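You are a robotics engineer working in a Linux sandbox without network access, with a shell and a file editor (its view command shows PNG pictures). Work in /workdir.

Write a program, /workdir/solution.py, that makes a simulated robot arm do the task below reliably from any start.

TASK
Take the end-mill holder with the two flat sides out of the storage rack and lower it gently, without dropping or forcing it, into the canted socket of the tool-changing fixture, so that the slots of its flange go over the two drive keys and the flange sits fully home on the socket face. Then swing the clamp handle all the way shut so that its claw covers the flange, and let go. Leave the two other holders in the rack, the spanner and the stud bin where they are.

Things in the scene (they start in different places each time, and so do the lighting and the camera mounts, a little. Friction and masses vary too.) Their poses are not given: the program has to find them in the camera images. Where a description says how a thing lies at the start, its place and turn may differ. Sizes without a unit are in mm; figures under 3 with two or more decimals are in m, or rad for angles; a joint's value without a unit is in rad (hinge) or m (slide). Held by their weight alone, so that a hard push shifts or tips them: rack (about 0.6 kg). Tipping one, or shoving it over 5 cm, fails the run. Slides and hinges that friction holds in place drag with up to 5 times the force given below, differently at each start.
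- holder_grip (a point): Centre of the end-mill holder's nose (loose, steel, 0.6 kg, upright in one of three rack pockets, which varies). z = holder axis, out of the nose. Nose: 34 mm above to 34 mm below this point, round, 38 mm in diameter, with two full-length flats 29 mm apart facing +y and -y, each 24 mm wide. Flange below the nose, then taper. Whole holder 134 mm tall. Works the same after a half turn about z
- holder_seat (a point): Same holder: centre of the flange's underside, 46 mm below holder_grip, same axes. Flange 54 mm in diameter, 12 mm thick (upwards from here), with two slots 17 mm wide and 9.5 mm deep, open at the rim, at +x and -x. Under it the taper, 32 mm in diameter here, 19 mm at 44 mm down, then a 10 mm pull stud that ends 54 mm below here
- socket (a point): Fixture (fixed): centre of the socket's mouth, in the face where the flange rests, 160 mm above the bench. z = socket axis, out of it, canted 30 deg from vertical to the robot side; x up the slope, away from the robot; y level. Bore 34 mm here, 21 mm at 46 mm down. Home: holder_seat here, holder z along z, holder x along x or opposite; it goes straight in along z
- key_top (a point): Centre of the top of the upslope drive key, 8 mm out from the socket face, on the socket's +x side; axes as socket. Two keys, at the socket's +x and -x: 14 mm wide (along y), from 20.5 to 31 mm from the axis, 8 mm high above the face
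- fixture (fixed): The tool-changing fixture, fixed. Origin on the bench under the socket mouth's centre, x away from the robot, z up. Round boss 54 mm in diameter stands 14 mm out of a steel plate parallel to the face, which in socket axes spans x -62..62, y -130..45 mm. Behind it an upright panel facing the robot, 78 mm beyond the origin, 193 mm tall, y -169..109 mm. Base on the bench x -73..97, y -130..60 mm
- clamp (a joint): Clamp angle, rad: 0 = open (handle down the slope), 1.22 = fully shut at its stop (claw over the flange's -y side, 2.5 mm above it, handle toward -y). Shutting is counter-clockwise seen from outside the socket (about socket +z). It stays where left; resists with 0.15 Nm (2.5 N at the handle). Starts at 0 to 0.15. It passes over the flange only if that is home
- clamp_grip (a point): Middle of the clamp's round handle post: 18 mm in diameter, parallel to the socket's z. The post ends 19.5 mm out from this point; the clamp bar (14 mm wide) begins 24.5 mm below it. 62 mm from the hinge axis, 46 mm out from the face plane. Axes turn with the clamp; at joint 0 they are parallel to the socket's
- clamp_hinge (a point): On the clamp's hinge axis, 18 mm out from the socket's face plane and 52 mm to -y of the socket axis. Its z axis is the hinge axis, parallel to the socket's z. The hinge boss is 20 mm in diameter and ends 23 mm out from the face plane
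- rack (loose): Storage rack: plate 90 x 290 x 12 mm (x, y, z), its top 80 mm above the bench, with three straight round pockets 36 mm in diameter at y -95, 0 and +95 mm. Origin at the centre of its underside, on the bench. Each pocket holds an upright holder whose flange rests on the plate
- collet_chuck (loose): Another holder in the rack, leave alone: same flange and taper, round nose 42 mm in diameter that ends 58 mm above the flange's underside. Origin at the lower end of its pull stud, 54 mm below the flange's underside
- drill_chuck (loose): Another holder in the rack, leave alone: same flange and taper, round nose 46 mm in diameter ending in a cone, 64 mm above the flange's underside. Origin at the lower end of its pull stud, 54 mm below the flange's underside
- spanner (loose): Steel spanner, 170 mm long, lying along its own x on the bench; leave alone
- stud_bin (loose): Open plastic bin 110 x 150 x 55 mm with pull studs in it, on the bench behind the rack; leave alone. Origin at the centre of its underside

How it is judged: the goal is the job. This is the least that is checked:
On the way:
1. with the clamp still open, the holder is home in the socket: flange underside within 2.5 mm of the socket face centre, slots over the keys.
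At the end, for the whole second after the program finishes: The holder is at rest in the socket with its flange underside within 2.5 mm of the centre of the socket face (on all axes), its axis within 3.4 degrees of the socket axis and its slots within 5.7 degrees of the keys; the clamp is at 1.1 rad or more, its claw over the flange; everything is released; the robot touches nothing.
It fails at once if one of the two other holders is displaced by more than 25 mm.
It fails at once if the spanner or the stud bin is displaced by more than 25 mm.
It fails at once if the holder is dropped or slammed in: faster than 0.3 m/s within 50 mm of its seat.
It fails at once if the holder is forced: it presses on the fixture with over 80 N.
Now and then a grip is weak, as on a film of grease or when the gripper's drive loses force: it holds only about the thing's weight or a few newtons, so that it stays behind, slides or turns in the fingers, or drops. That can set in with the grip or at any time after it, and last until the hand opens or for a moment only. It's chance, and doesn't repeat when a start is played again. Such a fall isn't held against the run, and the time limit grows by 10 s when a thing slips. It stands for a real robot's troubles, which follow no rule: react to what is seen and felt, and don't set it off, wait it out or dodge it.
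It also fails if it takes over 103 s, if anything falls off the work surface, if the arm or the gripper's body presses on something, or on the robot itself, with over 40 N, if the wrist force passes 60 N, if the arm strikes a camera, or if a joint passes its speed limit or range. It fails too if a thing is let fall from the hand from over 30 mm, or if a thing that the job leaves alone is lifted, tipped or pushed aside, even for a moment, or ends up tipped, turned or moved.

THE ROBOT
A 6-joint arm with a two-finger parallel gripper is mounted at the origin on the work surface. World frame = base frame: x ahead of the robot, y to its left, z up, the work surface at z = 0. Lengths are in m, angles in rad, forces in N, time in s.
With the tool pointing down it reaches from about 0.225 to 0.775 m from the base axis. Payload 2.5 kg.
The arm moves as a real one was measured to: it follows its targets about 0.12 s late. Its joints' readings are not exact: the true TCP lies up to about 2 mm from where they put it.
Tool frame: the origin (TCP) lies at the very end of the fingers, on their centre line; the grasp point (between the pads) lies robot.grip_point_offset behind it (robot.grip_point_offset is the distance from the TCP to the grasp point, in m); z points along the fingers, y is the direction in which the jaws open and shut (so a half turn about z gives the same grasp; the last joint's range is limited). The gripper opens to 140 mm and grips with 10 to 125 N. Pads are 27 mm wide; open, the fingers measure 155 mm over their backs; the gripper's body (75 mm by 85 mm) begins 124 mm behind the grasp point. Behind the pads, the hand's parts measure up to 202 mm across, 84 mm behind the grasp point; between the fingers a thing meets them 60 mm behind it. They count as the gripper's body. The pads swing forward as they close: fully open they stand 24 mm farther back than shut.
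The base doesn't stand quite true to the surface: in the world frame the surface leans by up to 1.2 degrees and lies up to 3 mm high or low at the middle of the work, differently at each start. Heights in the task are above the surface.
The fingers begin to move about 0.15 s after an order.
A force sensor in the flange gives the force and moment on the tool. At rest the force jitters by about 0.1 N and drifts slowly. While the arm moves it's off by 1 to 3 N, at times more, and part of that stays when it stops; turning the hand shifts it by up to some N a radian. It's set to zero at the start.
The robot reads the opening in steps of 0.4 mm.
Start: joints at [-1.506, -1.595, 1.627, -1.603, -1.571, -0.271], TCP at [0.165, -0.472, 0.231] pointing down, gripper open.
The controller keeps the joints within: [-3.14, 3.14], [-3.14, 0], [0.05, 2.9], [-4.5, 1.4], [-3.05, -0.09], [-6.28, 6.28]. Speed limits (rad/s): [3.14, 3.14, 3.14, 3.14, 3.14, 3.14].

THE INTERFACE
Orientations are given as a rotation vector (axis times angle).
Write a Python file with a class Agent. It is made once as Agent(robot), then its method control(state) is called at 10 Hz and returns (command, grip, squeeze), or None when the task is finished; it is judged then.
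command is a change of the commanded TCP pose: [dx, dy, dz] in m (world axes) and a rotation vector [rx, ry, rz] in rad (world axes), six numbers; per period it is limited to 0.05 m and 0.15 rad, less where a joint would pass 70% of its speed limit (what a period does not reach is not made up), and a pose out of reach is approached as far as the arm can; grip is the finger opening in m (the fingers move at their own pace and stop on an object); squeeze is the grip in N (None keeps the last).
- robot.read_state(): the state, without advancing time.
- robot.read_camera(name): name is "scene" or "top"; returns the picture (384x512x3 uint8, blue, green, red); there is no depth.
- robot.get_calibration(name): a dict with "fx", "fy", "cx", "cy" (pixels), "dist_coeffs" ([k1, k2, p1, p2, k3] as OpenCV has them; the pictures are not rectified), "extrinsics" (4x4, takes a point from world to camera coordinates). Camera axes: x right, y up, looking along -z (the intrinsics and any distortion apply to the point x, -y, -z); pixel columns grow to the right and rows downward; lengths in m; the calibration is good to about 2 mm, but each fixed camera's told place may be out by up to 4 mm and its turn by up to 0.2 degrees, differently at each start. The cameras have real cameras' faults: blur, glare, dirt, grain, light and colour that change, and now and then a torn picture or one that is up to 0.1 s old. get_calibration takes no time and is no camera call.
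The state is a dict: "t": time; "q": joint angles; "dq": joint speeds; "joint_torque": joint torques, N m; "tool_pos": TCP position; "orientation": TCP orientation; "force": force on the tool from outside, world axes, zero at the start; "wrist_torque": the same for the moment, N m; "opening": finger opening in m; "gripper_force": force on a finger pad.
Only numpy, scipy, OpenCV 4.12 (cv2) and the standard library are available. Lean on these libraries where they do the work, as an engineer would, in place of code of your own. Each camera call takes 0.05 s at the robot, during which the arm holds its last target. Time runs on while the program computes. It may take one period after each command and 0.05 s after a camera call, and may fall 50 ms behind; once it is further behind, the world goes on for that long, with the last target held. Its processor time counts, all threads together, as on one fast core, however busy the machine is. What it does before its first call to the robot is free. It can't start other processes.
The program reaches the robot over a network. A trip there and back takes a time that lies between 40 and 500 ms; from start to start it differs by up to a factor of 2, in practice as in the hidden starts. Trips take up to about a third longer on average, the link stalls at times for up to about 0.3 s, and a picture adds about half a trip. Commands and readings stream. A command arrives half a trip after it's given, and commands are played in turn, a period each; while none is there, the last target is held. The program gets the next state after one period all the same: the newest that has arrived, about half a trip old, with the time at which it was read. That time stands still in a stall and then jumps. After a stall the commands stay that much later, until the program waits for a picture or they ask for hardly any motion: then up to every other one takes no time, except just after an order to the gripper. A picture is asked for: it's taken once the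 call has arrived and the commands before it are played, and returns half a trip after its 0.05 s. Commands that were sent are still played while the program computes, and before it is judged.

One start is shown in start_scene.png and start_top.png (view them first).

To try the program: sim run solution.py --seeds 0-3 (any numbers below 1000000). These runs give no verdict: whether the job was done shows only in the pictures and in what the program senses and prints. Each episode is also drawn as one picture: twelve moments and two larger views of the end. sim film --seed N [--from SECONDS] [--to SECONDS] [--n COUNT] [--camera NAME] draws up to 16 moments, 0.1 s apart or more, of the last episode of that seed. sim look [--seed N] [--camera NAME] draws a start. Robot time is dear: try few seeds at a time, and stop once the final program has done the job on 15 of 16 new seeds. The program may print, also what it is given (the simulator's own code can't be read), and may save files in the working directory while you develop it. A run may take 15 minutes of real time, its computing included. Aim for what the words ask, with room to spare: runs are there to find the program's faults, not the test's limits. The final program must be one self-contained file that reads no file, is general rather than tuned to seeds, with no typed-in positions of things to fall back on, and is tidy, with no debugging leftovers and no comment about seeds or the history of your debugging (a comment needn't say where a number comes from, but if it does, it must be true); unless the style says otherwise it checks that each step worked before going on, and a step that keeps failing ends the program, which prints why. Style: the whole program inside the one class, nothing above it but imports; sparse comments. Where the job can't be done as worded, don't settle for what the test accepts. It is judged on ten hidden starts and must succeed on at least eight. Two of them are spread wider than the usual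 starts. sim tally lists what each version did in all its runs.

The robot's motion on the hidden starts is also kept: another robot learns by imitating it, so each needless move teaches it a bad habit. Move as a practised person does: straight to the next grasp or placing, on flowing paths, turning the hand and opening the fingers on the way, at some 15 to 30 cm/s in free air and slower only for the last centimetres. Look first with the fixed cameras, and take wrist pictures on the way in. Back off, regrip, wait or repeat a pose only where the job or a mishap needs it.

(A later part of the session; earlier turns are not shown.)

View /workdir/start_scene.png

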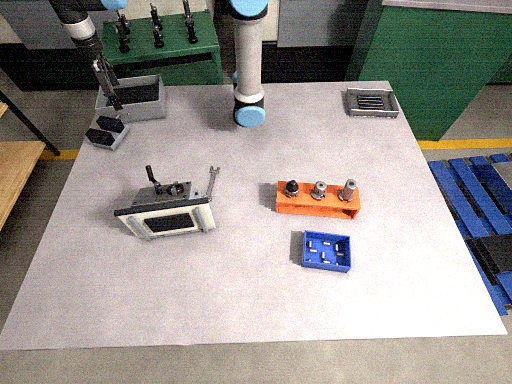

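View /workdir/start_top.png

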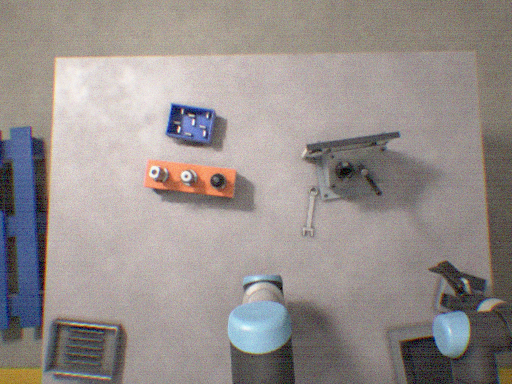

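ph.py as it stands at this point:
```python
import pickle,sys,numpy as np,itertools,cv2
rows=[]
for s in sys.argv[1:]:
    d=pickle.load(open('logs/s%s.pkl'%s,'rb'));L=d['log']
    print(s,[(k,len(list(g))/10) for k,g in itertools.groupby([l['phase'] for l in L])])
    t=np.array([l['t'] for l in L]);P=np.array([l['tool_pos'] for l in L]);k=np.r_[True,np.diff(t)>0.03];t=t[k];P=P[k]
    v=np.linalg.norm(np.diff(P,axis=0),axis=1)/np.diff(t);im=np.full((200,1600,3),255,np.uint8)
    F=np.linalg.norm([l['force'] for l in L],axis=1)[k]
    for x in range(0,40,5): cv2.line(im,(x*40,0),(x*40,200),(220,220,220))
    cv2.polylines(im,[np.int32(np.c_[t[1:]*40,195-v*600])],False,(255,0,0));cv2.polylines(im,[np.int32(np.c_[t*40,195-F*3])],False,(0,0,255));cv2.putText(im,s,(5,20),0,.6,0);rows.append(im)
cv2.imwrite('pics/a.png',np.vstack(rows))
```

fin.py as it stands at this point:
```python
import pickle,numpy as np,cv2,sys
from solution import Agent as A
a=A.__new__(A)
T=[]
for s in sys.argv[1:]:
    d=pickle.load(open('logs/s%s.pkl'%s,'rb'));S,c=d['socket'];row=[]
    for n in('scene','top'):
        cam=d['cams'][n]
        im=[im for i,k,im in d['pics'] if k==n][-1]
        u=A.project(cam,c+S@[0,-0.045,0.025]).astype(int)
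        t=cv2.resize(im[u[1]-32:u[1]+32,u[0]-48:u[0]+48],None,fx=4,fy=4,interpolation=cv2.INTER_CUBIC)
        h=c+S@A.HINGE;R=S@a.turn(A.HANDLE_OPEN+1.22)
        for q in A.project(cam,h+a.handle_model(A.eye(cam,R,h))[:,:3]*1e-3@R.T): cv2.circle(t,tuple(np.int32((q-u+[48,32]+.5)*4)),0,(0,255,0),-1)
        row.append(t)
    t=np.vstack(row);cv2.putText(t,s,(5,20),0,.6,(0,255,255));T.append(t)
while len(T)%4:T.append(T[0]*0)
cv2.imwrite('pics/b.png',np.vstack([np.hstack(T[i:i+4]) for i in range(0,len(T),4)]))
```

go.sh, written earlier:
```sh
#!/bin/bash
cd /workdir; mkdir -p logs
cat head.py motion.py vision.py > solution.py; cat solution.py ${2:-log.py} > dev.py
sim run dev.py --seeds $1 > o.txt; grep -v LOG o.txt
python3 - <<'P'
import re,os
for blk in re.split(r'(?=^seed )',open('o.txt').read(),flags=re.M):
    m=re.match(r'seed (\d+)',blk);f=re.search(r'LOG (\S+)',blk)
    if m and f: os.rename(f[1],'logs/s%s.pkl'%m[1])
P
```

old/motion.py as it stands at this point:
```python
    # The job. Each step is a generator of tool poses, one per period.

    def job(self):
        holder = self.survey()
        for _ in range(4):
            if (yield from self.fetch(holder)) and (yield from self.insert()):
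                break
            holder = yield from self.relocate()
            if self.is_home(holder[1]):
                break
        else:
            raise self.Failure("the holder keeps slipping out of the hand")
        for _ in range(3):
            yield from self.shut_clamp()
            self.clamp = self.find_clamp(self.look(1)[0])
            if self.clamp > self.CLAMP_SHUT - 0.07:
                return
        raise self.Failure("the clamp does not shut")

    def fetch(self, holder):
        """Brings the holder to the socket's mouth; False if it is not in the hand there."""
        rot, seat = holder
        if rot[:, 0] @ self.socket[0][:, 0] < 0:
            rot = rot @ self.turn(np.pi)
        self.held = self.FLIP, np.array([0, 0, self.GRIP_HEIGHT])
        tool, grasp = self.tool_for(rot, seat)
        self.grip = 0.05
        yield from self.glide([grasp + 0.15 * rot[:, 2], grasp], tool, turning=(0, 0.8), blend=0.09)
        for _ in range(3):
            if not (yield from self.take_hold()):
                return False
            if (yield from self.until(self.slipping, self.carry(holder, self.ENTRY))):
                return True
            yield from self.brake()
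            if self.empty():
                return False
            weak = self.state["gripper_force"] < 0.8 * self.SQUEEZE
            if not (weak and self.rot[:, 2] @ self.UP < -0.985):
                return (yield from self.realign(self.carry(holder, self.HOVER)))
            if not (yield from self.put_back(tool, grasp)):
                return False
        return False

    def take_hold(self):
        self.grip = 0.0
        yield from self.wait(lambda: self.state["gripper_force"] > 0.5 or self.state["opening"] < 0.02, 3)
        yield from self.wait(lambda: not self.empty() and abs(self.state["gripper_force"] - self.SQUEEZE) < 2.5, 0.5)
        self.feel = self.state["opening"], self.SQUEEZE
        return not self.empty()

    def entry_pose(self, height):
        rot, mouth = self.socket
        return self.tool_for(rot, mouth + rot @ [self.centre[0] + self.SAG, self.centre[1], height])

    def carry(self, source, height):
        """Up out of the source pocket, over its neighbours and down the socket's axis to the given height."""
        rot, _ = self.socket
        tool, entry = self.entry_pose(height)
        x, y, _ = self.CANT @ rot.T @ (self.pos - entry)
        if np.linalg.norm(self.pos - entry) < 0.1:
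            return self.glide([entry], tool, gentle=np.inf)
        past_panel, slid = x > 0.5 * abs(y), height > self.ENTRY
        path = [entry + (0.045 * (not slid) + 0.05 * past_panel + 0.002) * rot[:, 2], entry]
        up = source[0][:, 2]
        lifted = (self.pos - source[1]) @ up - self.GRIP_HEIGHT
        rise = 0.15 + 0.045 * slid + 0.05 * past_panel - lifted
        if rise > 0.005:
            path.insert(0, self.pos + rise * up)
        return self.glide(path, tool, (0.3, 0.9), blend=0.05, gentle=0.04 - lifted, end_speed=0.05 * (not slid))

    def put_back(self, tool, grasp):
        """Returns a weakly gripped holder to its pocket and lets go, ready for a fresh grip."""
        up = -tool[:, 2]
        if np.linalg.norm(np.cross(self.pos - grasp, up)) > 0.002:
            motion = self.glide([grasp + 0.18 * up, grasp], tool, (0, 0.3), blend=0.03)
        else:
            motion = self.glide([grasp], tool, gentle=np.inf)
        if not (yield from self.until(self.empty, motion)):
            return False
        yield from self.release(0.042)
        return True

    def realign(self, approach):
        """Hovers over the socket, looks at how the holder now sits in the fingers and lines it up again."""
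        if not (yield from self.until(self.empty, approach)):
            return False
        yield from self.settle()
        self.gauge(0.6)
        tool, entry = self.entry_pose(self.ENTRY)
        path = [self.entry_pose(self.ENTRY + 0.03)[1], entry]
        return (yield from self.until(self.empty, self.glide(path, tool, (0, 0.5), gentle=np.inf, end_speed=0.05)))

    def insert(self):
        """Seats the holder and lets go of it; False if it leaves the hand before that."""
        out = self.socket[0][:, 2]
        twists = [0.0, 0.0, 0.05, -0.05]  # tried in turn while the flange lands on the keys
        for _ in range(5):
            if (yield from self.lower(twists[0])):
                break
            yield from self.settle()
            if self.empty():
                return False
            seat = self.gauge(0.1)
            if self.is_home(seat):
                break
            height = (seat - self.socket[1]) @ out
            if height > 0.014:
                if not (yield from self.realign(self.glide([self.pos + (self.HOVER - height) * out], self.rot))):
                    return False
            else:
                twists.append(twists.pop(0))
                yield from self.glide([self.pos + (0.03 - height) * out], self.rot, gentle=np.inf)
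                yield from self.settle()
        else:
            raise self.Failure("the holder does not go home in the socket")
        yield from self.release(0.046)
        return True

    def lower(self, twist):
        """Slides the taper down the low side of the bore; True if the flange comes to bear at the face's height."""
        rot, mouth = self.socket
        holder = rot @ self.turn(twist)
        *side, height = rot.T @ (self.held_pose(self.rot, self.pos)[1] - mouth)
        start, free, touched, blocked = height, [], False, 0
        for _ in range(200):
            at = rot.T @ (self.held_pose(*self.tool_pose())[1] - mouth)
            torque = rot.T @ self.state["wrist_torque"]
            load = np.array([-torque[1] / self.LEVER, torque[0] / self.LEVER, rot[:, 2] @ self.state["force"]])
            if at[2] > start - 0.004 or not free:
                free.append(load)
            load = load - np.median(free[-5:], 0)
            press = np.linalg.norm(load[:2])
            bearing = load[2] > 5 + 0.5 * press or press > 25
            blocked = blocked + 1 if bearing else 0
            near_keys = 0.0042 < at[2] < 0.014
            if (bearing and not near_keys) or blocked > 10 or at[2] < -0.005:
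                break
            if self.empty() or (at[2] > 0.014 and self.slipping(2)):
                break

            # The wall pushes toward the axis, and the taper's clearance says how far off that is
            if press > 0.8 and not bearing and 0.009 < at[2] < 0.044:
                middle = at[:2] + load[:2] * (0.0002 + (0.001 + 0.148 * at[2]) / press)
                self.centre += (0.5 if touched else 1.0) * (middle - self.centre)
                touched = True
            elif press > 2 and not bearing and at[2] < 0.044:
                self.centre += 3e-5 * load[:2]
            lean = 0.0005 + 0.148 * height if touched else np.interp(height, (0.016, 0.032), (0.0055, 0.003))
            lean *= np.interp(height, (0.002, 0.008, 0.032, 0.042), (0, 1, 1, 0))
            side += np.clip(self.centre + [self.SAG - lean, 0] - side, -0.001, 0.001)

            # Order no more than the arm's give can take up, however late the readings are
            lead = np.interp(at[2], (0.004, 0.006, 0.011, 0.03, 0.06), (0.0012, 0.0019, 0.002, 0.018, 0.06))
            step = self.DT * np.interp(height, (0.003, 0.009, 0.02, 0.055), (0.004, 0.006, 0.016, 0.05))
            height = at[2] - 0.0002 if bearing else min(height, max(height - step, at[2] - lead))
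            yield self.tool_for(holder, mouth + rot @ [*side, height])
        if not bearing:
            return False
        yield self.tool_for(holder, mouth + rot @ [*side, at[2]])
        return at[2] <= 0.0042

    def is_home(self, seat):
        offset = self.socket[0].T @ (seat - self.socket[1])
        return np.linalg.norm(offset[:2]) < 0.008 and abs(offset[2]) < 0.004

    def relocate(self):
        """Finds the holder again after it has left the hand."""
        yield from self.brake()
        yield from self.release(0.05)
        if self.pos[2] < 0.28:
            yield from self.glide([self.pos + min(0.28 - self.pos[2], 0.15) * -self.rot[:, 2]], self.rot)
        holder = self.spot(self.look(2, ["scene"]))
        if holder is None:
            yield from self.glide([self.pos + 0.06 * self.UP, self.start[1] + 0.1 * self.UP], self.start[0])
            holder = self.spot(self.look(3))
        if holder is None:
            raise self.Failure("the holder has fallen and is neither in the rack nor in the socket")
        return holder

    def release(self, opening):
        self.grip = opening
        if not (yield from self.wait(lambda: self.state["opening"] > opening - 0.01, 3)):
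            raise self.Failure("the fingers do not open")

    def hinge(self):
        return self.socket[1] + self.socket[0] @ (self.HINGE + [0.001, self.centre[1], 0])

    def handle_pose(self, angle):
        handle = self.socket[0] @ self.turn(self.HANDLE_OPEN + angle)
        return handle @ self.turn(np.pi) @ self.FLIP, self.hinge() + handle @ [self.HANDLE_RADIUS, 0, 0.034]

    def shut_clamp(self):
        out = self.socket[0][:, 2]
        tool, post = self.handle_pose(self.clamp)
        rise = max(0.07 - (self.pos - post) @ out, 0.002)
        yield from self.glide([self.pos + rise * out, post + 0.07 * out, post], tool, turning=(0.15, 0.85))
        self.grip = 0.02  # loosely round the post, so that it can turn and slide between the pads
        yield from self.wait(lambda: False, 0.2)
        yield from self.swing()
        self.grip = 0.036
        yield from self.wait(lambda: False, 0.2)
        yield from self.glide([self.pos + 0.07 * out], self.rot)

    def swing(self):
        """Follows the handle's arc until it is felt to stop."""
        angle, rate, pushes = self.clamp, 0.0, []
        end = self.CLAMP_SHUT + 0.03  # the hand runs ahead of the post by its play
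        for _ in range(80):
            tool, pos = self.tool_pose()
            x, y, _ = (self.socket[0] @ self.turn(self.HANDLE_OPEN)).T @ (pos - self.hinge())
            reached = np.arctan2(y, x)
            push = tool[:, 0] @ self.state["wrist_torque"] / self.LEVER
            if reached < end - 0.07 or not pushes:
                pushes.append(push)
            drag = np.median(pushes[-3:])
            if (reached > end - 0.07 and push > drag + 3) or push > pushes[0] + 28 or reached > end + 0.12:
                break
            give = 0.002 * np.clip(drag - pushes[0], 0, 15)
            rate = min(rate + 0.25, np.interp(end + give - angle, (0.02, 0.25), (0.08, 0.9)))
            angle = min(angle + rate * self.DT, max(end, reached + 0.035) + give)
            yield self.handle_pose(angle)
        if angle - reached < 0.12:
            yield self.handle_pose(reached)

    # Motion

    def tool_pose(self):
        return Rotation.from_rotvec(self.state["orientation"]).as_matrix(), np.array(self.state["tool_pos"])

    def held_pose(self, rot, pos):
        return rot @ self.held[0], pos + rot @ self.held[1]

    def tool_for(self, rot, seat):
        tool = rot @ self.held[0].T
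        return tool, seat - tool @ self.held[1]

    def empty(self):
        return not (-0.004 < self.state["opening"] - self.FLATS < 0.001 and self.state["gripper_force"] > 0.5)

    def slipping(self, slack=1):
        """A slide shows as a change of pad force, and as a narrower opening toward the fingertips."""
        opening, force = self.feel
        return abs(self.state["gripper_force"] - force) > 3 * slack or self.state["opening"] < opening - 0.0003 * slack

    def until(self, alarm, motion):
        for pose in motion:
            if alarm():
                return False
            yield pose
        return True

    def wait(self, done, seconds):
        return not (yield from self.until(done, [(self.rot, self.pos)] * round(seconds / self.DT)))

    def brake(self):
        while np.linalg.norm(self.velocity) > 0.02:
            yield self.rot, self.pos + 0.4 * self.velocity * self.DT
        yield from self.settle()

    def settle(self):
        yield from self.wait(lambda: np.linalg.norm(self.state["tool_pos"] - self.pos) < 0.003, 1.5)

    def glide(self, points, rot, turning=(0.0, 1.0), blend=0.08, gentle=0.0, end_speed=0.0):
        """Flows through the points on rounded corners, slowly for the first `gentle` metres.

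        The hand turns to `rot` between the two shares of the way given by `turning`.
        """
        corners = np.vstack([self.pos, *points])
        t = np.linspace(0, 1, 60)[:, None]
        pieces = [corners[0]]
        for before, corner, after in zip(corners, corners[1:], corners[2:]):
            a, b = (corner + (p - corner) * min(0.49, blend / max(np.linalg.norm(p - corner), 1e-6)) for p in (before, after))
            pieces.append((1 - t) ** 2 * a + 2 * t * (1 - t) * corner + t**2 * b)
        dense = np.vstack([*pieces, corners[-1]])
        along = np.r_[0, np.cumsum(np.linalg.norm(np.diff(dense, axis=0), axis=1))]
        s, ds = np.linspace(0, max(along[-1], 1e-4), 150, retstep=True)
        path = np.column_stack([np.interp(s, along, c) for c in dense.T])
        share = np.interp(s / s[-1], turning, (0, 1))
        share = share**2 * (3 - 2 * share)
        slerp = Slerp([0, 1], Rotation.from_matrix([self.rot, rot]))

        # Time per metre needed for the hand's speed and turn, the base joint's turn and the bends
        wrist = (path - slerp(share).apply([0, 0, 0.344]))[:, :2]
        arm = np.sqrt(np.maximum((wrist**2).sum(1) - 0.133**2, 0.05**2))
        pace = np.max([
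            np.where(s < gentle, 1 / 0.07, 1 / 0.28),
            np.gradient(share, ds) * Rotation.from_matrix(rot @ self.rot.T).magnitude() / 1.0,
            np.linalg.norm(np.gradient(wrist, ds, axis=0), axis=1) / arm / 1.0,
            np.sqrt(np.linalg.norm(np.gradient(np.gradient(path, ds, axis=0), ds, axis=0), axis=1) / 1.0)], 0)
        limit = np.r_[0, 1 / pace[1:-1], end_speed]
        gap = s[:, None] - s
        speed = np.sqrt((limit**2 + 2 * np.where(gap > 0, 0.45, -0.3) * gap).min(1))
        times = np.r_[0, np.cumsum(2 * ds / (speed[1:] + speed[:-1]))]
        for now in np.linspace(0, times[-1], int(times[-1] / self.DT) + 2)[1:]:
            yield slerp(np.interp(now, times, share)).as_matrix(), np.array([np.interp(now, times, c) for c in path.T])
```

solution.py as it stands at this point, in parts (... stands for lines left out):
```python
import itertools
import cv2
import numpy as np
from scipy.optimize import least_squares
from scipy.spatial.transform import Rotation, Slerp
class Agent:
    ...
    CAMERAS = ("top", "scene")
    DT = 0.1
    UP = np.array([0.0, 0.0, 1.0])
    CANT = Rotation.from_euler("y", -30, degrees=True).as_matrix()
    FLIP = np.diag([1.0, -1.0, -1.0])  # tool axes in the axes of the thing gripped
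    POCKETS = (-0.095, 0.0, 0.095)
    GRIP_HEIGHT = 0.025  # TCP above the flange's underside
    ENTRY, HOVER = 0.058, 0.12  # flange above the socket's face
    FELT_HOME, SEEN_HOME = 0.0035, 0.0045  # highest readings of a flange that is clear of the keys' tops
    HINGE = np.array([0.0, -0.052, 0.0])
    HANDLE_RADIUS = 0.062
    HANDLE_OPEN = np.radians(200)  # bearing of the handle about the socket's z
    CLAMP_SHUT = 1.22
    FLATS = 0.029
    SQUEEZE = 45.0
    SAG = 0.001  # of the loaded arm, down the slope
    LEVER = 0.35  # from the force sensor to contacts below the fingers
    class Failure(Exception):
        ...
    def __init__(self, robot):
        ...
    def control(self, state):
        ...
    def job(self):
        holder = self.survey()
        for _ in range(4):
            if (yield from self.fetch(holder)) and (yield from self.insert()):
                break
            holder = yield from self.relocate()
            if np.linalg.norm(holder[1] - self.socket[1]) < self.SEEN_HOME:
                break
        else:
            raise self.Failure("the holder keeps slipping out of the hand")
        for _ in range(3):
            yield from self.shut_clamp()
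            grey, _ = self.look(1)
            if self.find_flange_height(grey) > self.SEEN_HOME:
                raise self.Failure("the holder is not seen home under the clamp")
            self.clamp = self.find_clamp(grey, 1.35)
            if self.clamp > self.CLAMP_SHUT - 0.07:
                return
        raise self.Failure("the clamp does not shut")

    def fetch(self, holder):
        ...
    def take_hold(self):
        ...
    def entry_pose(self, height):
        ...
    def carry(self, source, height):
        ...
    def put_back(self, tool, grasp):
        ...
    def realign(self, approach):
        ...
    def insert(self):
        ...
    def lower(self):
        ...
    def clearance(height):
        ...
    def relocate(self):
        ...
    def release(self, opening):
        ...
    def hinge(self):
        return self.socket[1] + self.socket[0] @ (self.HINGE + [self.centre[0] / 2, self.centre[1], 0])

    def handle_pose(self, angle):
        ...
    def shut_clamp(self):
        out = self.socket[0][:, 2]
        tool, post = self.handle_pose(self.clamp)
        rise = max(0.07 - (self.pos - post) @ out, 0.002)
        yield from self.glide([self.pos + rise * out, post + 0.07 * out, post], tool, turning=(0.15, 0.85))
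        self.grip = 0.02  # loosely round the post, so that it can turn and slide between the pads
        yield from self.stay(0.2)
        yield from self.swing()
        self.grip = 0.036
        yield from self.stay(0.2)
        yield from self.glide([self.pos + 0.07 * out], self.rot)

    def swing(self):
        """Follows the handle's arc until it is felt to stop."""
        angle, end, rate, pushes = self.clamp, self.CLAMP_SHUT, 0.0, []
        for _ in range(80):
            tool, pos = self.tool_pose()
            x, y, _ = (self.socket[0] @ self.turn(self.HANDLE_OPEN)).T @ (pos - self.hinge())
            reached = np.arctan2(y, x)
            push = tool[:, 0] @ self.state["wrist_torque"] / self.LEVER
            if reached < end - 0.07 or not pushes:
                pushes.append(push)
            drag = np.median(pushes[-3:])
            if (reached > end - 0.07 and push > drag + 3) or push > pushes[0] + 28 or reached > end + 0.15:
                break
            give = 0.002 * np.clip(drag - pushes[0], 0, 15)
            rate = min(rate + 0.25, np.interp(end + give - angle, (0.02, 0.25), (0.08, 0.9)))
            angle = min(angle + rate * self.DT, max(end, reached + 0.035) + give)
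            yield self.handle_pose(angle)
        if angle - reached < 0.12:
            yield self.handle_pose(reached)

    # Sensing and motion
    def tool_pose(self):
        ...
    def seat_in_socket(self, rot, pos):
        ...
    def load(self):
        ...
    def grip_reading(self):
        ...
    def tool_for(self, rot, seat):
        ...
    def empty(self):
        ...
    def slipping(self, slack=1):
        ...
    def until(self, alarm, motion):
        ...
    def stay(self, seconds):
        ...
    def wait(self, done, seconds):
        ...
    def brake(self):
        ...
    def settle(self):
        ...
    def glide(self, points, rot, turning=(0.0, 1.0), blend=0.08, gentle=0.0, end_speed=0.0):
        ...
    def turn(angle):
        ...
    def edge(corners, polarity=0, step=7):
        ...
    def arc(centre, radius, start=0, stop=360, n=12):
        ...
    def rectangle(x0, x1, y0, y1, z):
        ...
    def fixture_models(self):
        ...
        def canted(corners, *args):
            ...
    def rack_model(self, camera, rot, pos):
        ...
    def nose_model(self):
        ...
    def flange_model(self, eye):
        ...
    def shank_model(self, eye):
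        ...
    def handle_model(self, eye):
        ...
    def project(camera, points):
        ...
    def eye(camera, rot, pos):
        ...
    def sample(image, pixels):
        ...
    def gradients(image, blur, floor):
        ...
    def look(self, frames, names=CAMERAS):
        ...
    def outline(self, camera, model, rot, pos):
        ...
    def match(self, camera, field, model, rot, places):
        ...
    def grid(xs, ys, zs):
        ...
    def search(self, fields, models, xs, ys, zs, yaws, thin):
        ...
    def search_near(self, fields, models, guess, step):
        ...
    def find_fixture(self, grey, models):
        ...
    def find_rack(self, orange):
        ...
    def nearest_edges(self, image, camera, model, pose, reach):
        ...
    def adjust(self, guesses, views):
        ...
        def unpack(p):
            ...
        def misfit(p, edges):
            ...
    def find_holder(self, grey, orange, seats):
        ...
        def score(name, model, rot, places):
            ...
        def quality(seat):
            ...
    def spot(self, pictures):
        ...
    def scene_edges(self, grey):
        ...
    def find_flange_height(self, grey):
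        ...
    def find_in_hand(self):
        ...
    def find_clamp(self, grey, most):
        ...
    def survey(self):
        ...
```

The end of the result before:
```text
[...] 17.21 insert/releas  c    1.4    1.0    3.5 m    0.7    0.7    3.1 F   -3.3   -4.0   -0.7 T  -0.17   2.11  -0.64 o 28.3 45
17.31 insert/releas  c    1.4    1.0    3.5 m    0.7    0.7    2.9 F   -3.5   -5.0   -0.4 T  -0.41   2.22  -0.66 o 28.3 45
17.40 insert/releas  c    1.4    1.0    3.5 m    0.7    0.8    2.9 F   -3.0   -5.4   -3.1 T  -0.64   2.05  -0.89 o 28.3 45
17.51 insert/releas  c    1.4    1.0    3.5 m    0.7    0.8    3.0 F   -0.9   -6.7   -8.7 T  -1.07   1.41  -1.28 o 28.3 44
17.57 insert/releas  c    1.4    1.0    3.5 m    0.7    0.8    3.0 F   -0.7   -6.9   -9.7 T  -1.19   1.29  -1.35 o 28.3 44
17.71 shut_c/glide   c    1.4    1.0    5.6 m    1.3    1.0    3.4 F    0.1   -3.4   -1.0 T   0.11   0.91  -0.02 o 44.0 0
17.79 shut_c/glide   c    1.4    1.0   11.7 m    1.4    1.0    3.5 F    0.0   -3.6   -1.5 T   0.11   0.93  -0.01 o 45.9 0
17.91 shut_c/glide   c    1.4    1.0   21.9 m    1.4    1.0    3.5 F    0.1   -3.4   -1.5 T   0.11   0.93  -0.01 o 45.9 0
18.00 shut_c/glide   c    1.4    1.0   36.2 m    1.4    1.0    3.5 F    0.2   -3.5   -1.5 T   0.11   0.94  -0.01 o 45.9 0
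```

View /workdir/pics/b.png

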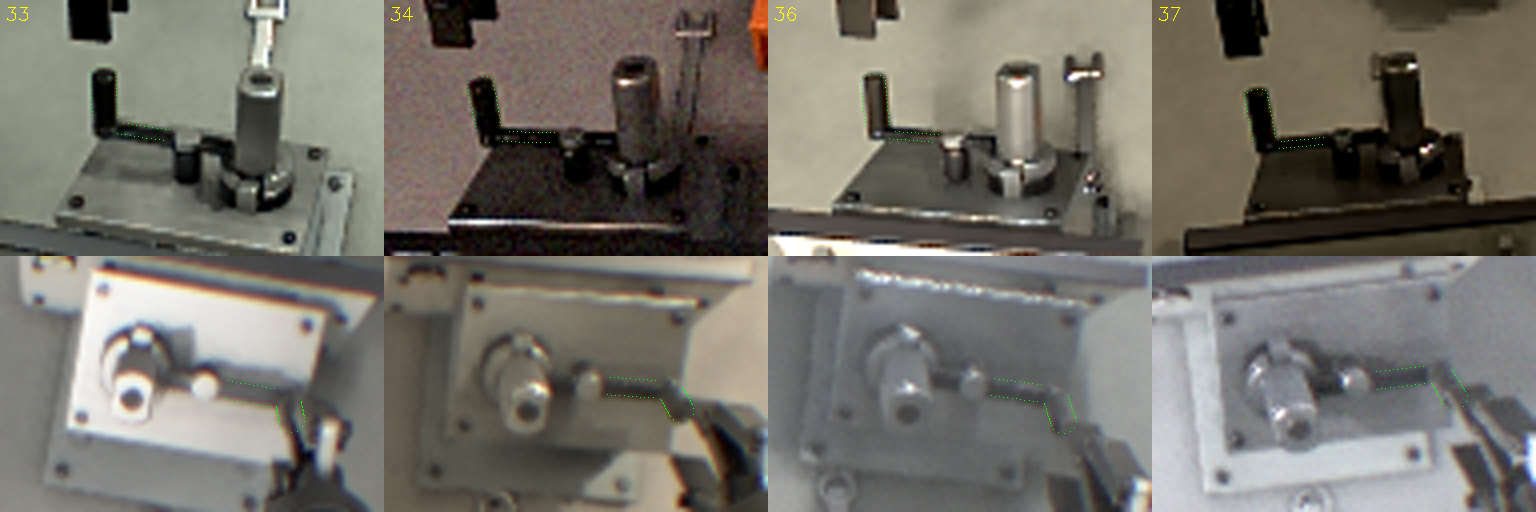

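```bash
cd /workdir && python3 - <<'E'
s=open('solution.py').read()
def r(a,b):
    global s
    assert s.count(a)==1,a
    s=s.replace(a,b)
r("[self.centre[0] / 2, self.centre[1], 0]","[0.001, self.centre[1], 0]")
r('''            yield from self.shut_clamp()
''','''            felt = yield from self.shut_clamp()
''')
r("if self.clamp > self.CLAMP_SHUT - 0.07:","if self.clamp > self.CLAMP_SHUT - (0.2 if felt else 0.07):")
r('''        yield from self.swing()
''','''        felt = yield from self.swing()
''')
r('''        yield from self.glide([self.pos + 0.07 * out], self.rot)
''','''        yield from self.glide([self.pos + 0.07 * out], self.rot)
        return felt
''')
r('''"""Follows the handle's arc until it is felt to stop."""
        angle, end, rate, pushes = self.clamp, self.CLAMP_SHUT, 0.0, []
''','''"""Follows the handle's arc, creeping over the last of it; True if the stop is felt."""
        angle, rate, pushes = self.clamp, 0.0, []
        end = self.CLAMP_SHUT - 0.02
''')
r('''            if reached < end - 0.07 or not pushes:
''','''            near_stop = reached > end - 0.05
            if not (near_stop and pushes):
''')
r('''            if (reached > end - 0.07 and push > drag + 3) or push > pushes[0] + 28 or reached > end + 0.15:
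''','''            felt = near_stop and push > drag + 3
            if felt or push > pushes[0] + 28 or reached > end + 0.18:
''')
r('''            yield self.handle_pose(reached)
''','''            yield self.handle_pose(reached)
        return felt
''')
open('solution.py','w').write(s)
E
./go.sh 34,36,38,39; python3 ph.py 34 36 38 39; python3 fin.py 34 36 38 39
```

View /workdir/pics/a.png

```text
seed 34: ran (26.22 s, 2.17 s of it while the program computed)
  peaks (forces smoothed over 0.04 s; joint_speed as a share of its limit): {'wrist_N': 30.83, 'joint_speed': 0.37}
  printed:
    0.0 find_clamp -0.01
    0.0 survey (array([ 0.608, -0.132,  0.161]), array([0.417, 0.084, 0.081]))
    17.0 lower (True, array([1.4, 2.8, 0.6]), array([0.7, 2.8]))
    23.3 find_flange_height 0.001
    23.3 find_clamp 1.19
seed 36: ran (27.27 s, 2.02 s of it while the program computed)
  peaks (forces smoothed over 0.04 s; joint_speed as a share of its limit): {'wrist_N': 37.55, 'joint_speed': 0.52}
  printed:
    0.0 find_clamp 0.11
    0.0 survey (array([ 0.514, -0.099,  0.162]), array([0.409, 0.114, 0.082]))
    17.3 lower (True, array([ 1.6,  0.1, -0.4]), array([0.8, 0.1]))
    24.5 find_flange_height 0.001
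    24.5 find_clamp 1.14
seed 38: ran (29.92 s, 1.94 s of it while the program computed)
  peaks (forces smoothed over 0.04 s; joint_speed as a share of its limit): {'wrist_N': 26.38, 'joint_speed': 0.42}
  printed:
    0.0 find_clamp 0.11
    0.0 survey (array([ 0.559, -0.28 ,  0.168]), array([0.576, 0.385, 0.078]))
    20.3 lower (True, array([ 3.1, -0.5,  0.8]), array([ 2.3, -0.3]))
    27.1 find_flange_height 0.001
    27.1 find_clamp 1.16
seed 39: ran (29.34 s, 2.01 s of it while the program computed)
  peaks (forces smoothed over 0.04 s; joint_speed as a share of its limit): {'wrist_N': 20.78, 'joint_speed': 0.34}
  printed:
    0.0 find_clamp -0.01
    0.0 survey (array([ 0.638, -0.186,  0.162]), array([0.435, 0.294, 0.082]))
    20.3 lower (True, array([-0.9, -1.4, -2.4]), array([-1.5, -1.2]))
    26.5 find_flange_height 0.002
    26.5 find_clamp 1.19
seed 34 drawn, picture: /workdir/pics/film_84_34.png
seed 36 drawn, picture: /workdir/pics/film_84_36.png
seed 38 drawn, picture: /workdir/pics/film_84_38.png
seed 39 drawn, picture: /workdir/pics/film_84_39.png
4 run
34 [('fetch/glide', 3.5), ('fetch/take_h', 0.8), ('fetch/until', 2.6), ('insert/g', 5.7), ('insert/releas', 0.7), ('shut_c/glide', 1.7), ('shut_c', 0.2), ('shut_c/swing', 2.6), ('shut_c', 0.2), ('shut_c/glide', 0.9), ('', 0.1)]
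36 [('fetch/glide', 3.8), ('fetch/take_h', 0.8), ('fetch/until', 2.7), ('insert/g', 5.9), ('insert/releas', 0.6), ('shut_c/glide', 1.7), ('shut_c', 0.2), ('shut_c/swing', 3.7), ('shut_c', 0.2), ('shut_c/glide', 0.9), ('', 0.1)]
38 [('fetch/glide', 4.7), ('fetch/take_h', 0.8), ('fetch/until', 4.2), ('insert/g', 6.3), ('insert/releas', 0.7), ('shut_c/glide', 1.7), ('shut_c', 0.2), ('shut_c/swing', 3.0), ('shut_c', 0.2), ('shut_c/glide', 0.9), ('', 0.1)]
39 [('fetch/glide', 4.2), ('fetch/take_h', 0.9), ('fetch/until', 3.6), ('insert/g', 7.2), ('insert/releas', 0.7), ('shut_c/glide', 1.7), ('shut_c', 0.2), ('shut_c/swing', 2.5), ('shut_c', 0.2), ('shut_c/glide', 0.9), ('', 0.1)]
```

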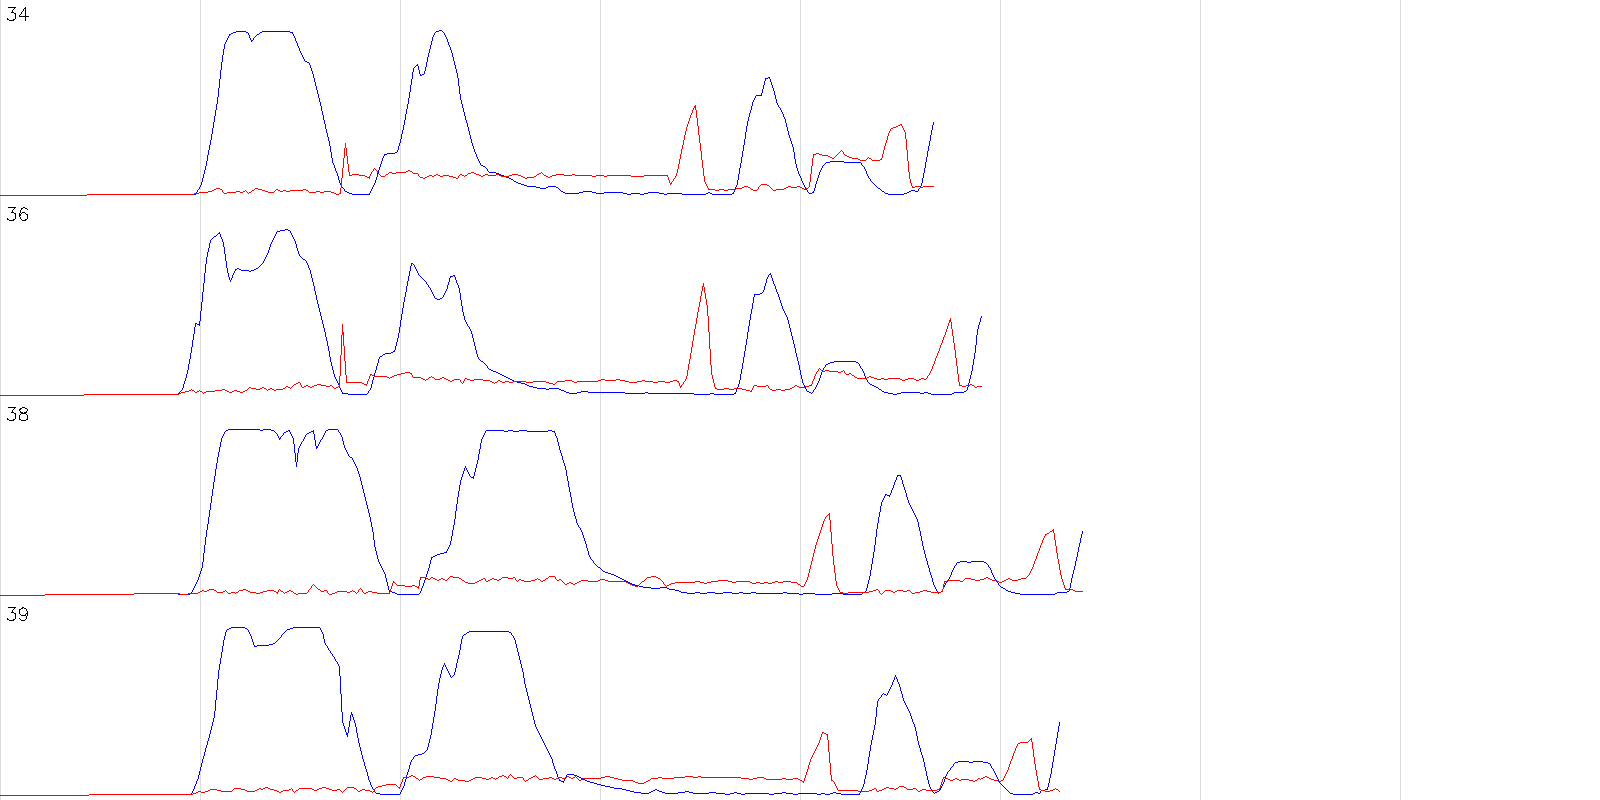

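```bash
cd /workdir && awk 'length>120' solution.py; sim run solution.py --seeds 100-107
```

```text
seed 100: ran (30.21 s, 2.0 s of it while the program computed)
  peaks (forces smoothed over 0.04 s; joint_speed as a share of its limit): {'wrist_N': 27.29, 'joint_speed': 0.35}
seed 101: ran (26.39 s, 1.93 s of it while the program computed)
  peaks (forces smoothed over 0.04 s; joint_speed as a share of its limit): {'wrist_N': 23.1, 'joint_speed': 0.37}
seed 102: ran (25.58 s, 1.8 s of it while the program computed)
  peaks (forces smoothed over 0.04 s; joint_speed as a share of its limit): {'wrist_N': 40.0, 'joint_speed': 0.37}
seed 103: ran (29.43 s, 1.99 s of it while the program computed)
  peaks (forces smoothed over 0.04 s; joint_speed as a share of its limit): {'wrist_N': 28.0, 'joint_speed': 0.48}
seed 104: ran (29.83 s, 2.51 s of it while the program computed)
  peaks (forces smoothed over 0.04 s; joint_speed as a share of its limit): {'wrist_N': 29.7, 'joint_speed': 0.45}
seed 105: ran (28.42 s, 2.0 s of it while the program computed)
  peaks (forces smoothed over 0.04 s; joint_speed as a share of its limit): {'wrist_N': 27.91, 'joint_speed': 0.47}
seed 106: ran (31.52 s, 1.97 s of it while the program computed)
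  peaks (forces smoothed over 0.04 s; joint_speed as a share of its limit): {'wrist_N': 38.0, 'joint_speed': 0.43}
seed 107: ran (24.97 s, 1.98 s of it while the program computed)
  peaks (forces smoothed over 0.04 s; joint_speed as a share of its limit): {'wrist_N': 25.08, 'joint_speed': 0.41}
seed 100 drawn, picture: /workdir/pics/film_92_100.png
seed 101 drawn, picture: /workdir/pics/film_92_101.png
seed 102 drawn, picture: /workdir/pics/film_92_102.png
seed 103 drawn, picture: /workdir/pics/film_92_103.png
seed 104 drawn, picture: /workdir/pics/film_92_104.png
seed 105 drawn, picture: /workdir/pics/film_92_105.png
seed 106 drawn, picture: /workdir/pics/film_92_106.png
seed 107 drawn, picture: /workdir/pics/film_92_107.png
8 run
```

```bash
cd /workdir && sim run solution.py --seeds 108-115; sim tally | tail -8; cat > ends.py <<'E'
import cv2,glob,sys,numpy as np,os
T=[]
for s in sys.argv[1:]:
    f=max(glob.glob('pics/film_*_%s.png'%s),key=os.path.getmtime);im=cv2.imread(f)
    t=np.hstack([im[675+110:675+330,170:560],im[675+130:675+350,600+80:600+470]]);t=cv2.resize(t,None,fx=1.25,fy=1.25,interpolation=cv2.INTER_CUBIC)
    cv2.putText(t,s,(5,20),0,.6,(0,255,255));T.append(t)
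cv2.imwrite('pics/e%s.png'%sys.argv[1],np.vstack([np.hstack(T[i:i+2]) for i in range(0,len(T),2)]))
E
python3 ends.py {100..107}; python3 ends.py {108..115}
```

View /workdir/pics/e100.png

View /workdir/pics/e108.png

```text
seed 108: ran (31.27 s, 1.91 s of it while the program computed)
  peaks (forces smoothed over 0.04 s; joint_speed as a share of its limit): {'wrist_N': 32.91, 'joint_speed': 0.44}
seed 109: ran (32.49 s, 2.17 s of it while the program computed)
  peaks (forces smoothed over 0.04 s; joint_speed as a share of its limit): {'wrist_N': 32.05, 'joint_speed': 0.43}
seed 110: ran (25.95 s, 1.93 s of it while the program computed)
  peaks (forces smoothed over 0.04 s; joint_speed as a share of its limit): {'wrist_N': 29.16, 'joint_speed': 0.47}
seed 111: ran (27.9 s, 1.82 s of it while the program computed)
  peaks (forces smoothed over 0.04 s; joint_speed as a share of its limit): {'wrist_N': 36.31, 'joint_speed': 0.42}
seed 112: ran (27.92 s, 1.76 s of it while the program computed)
  peaks (forces smoothed over 0.04 s; joint_speed as a share of its limit): {'wrist_N': 31.58, 'joint_speed': 0.4}
seed 113: ran (26.39 s, 2.02 s of it while the program computed)
  peaks (forces smoothed over 0.04 s; joint_speed as a share of its limit): {'wrist_N': 33.02, 'joint_speed': 0.44}
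seed 114: ran (24.34 s, 1.94 s of it while the program computed)
  peaks (forces smoothed over 0.04 s; joint_speed as a share of its limit): {'wrist_N': 28.55, 'joint_speed': 0.37}
seed 115: ran (25.53 s, 1.82 s of it while the program computed)
  peaks (forces smoothed over 0.04 s; joint_speed as a share of its limit): {'wrist_N': 37.04, 'joint_speed': 0.48}
seed 108 drawn, picture: /workdir/pics/film_100_108.png
seed 109 drawn, picture: /workdir/pics/film_100_109.png
seed 110 drawn, picture: /workdir/pics/film_100_110.png
seed 111 drawn, picture: /workdir/pics/film_100_111.png
seed 112 drawn, picture: /workdir/pics/film_100_112.png
seed 113 drawn, picture: /workdir/pics/film_100_113.png
seed 114 drawn, picture: /workdir/pics/film_100_114.png
seed 115 drawn, picture: /workdir/pics/film_100_115.png
8 run
version 8, dev.py: 3 runs, on seeds 15,17-18; peak wrist force 26 N, highest fall 0 mm, largest shift of a thing to be left alone 0 mm
version 9, dev.py: 12 runs, on seeds 19-30; peak wrist force 62 N, highest fall 0 mm, largest shift of a thing to be left alone 1 mm
version 10, dev.py: 9 runs, on seeds 19-27; peak wrist force 34 N, highest fall 0 mm, largest shift of a thing to be left alone 1 mm
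version 11, dev.py: 4 runs, on seeds 24,26,28-29; peak wrist force 36 N, highest fall 0 mm, largest shift of a thing to be left alone 0 mm
version 12, dev.py: 5 runs, on seeds 31-35; peak wrist force 54 N, highest fall 1 mm, largest shift of a thing to be left alone 1 mm
version 13, dev.py: 4 runs, on seeds 33-34,36-37; peak wrist force 49 N, highest fall 0 mm, largest shift of a thing to be left alone 1 mm
version 14, dev.py: 4 runs, on seeds 34,36,38-39; peak wrist force 38 N, highest fall 0 mm, largest shift of a thing to be left alone 1 mm
version 15, solution.py as it stands: 16 runs, on seeds 100-115; peak wrist force 40 N, highest fall 0 mm, largest shift of a thing to be left alone 1 mm
```

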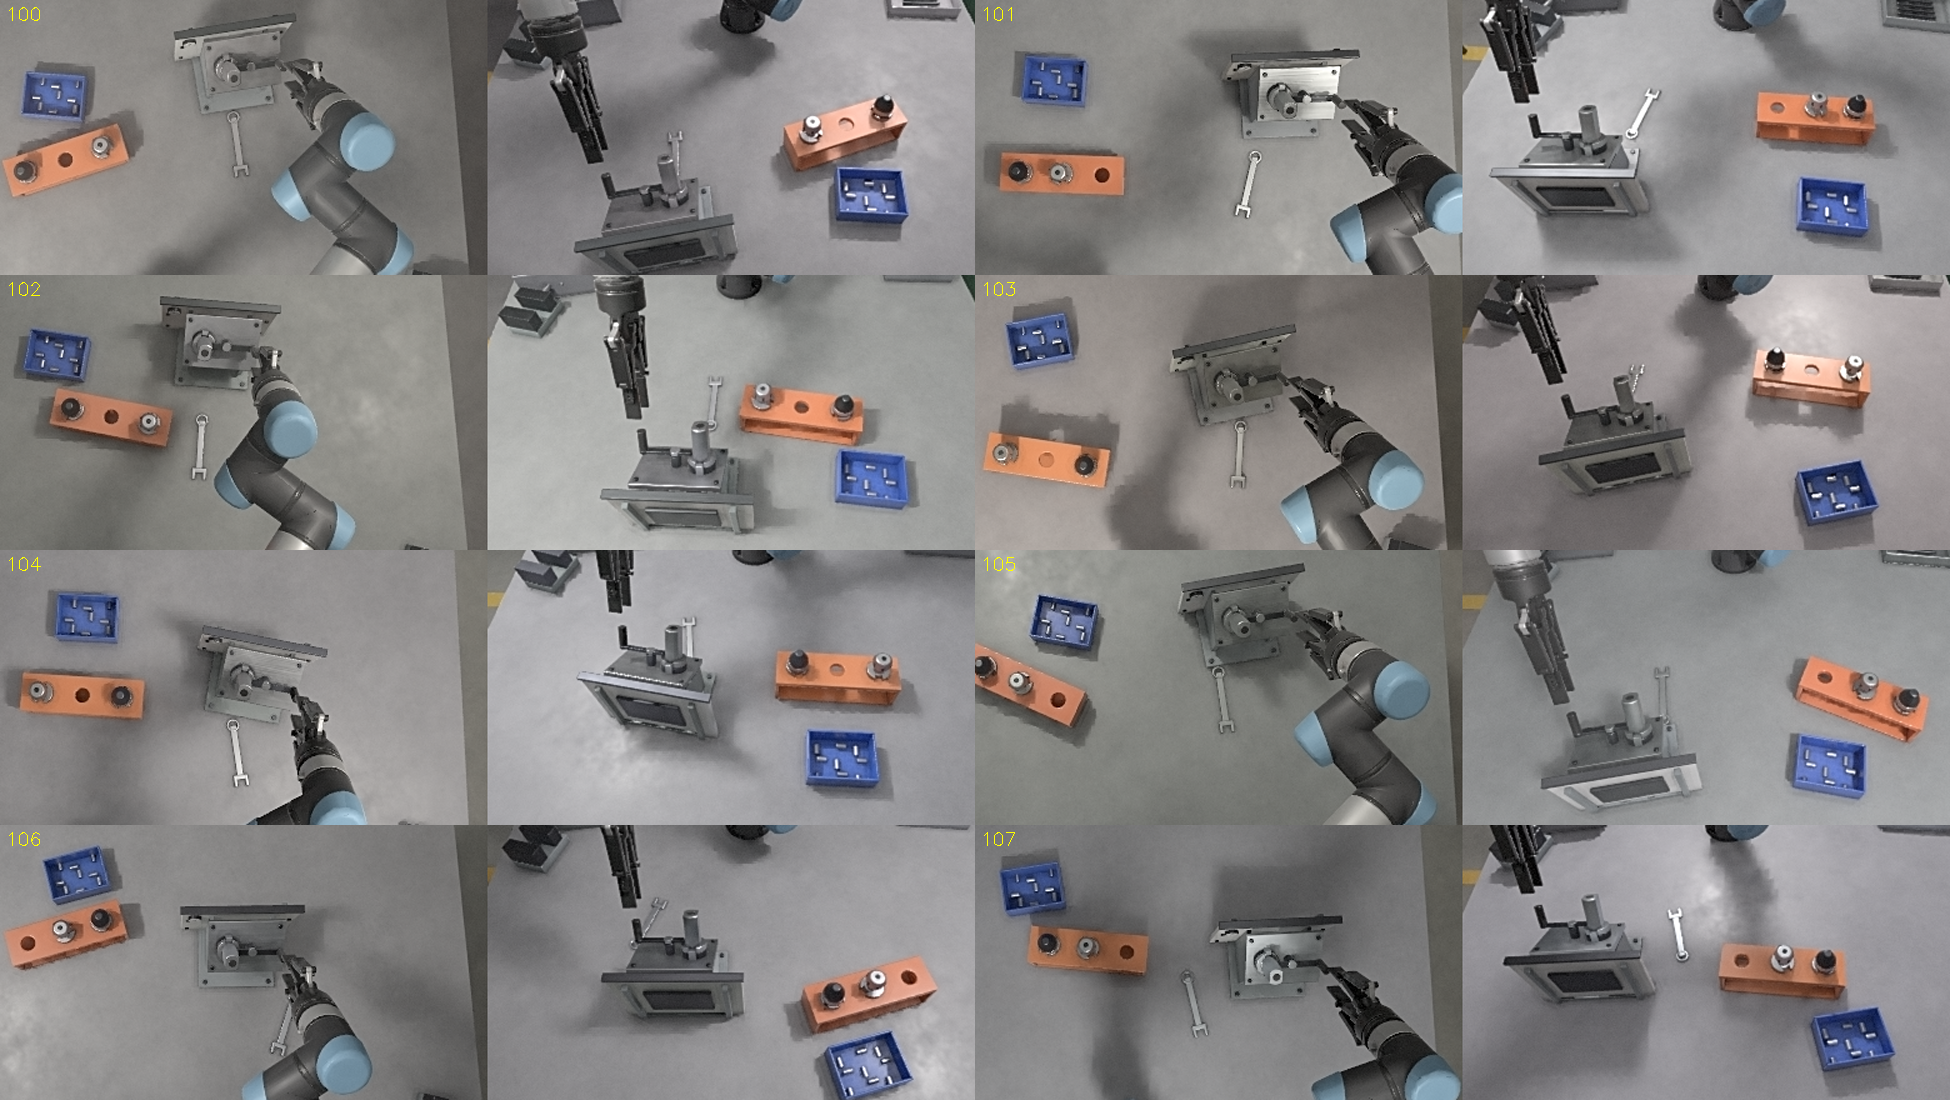

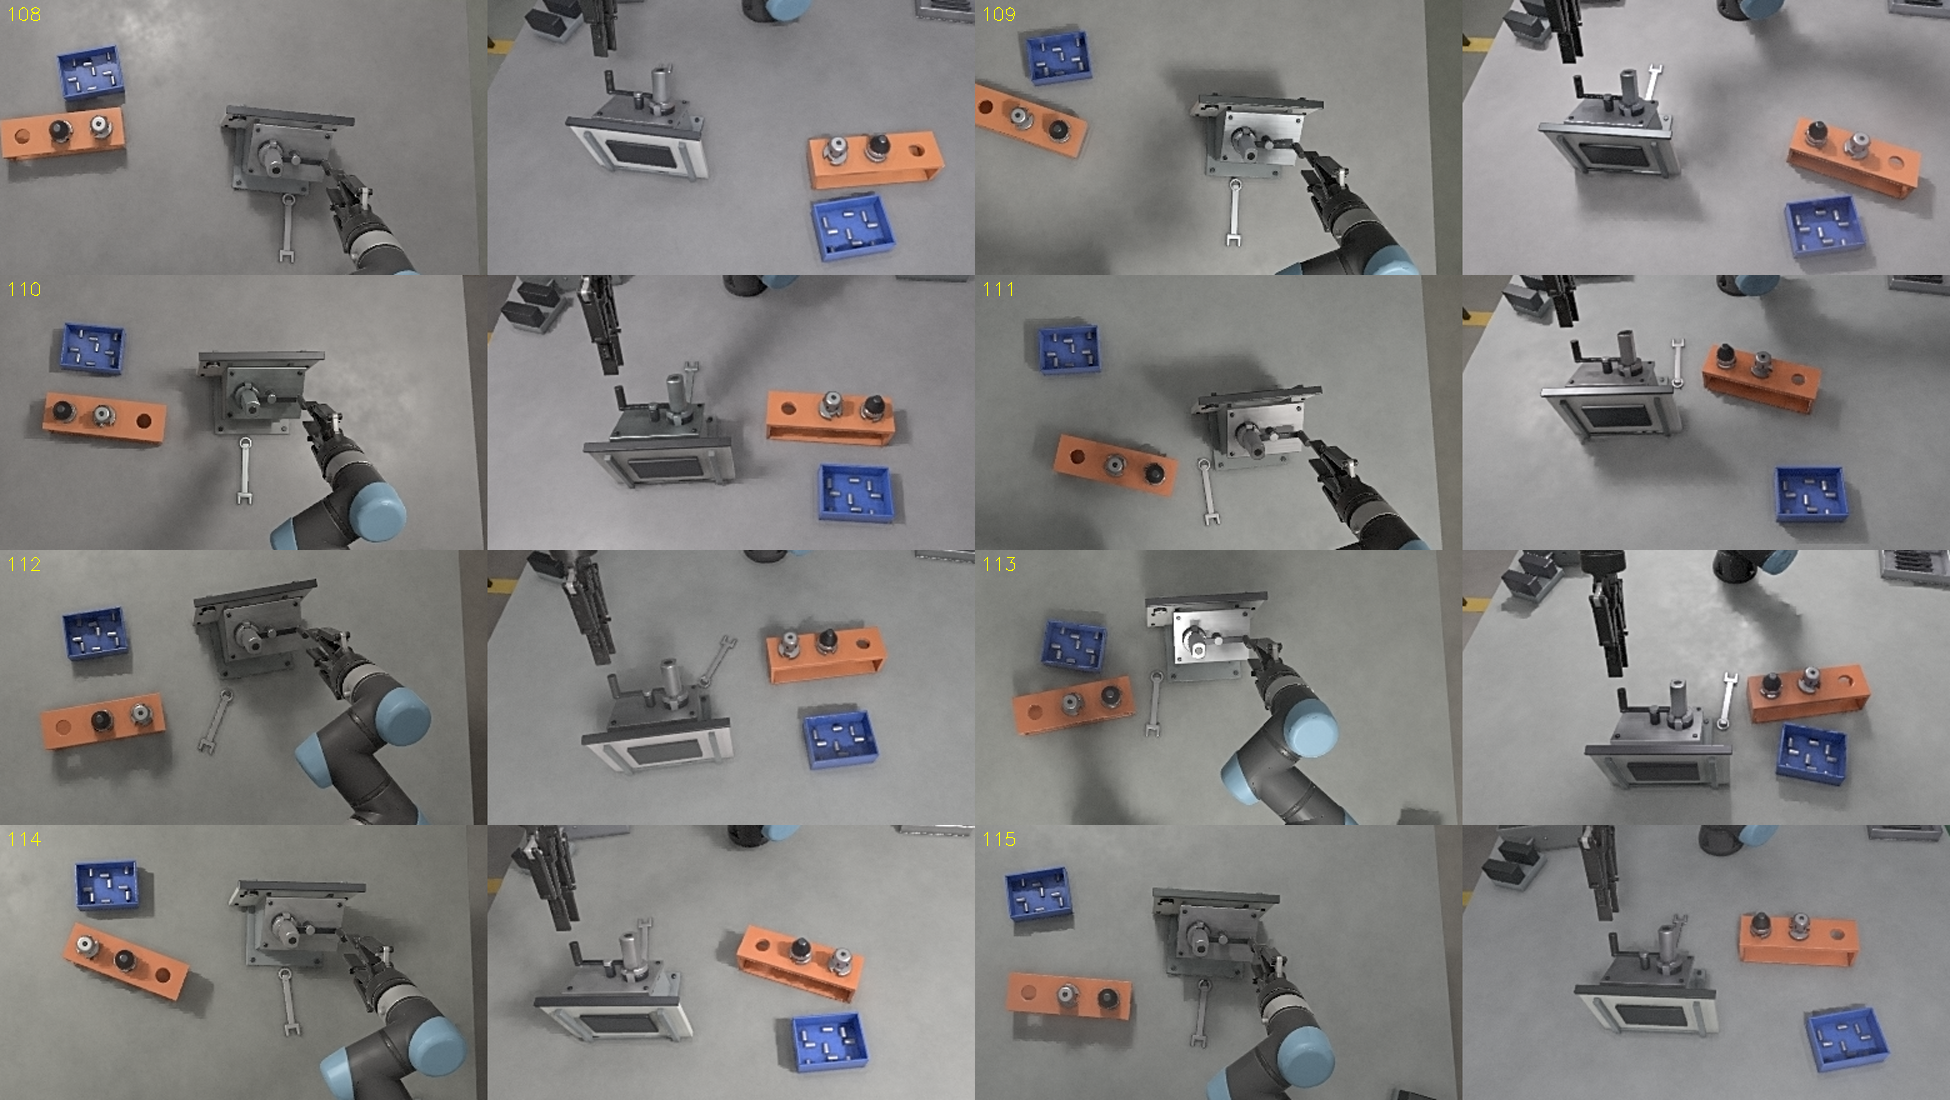

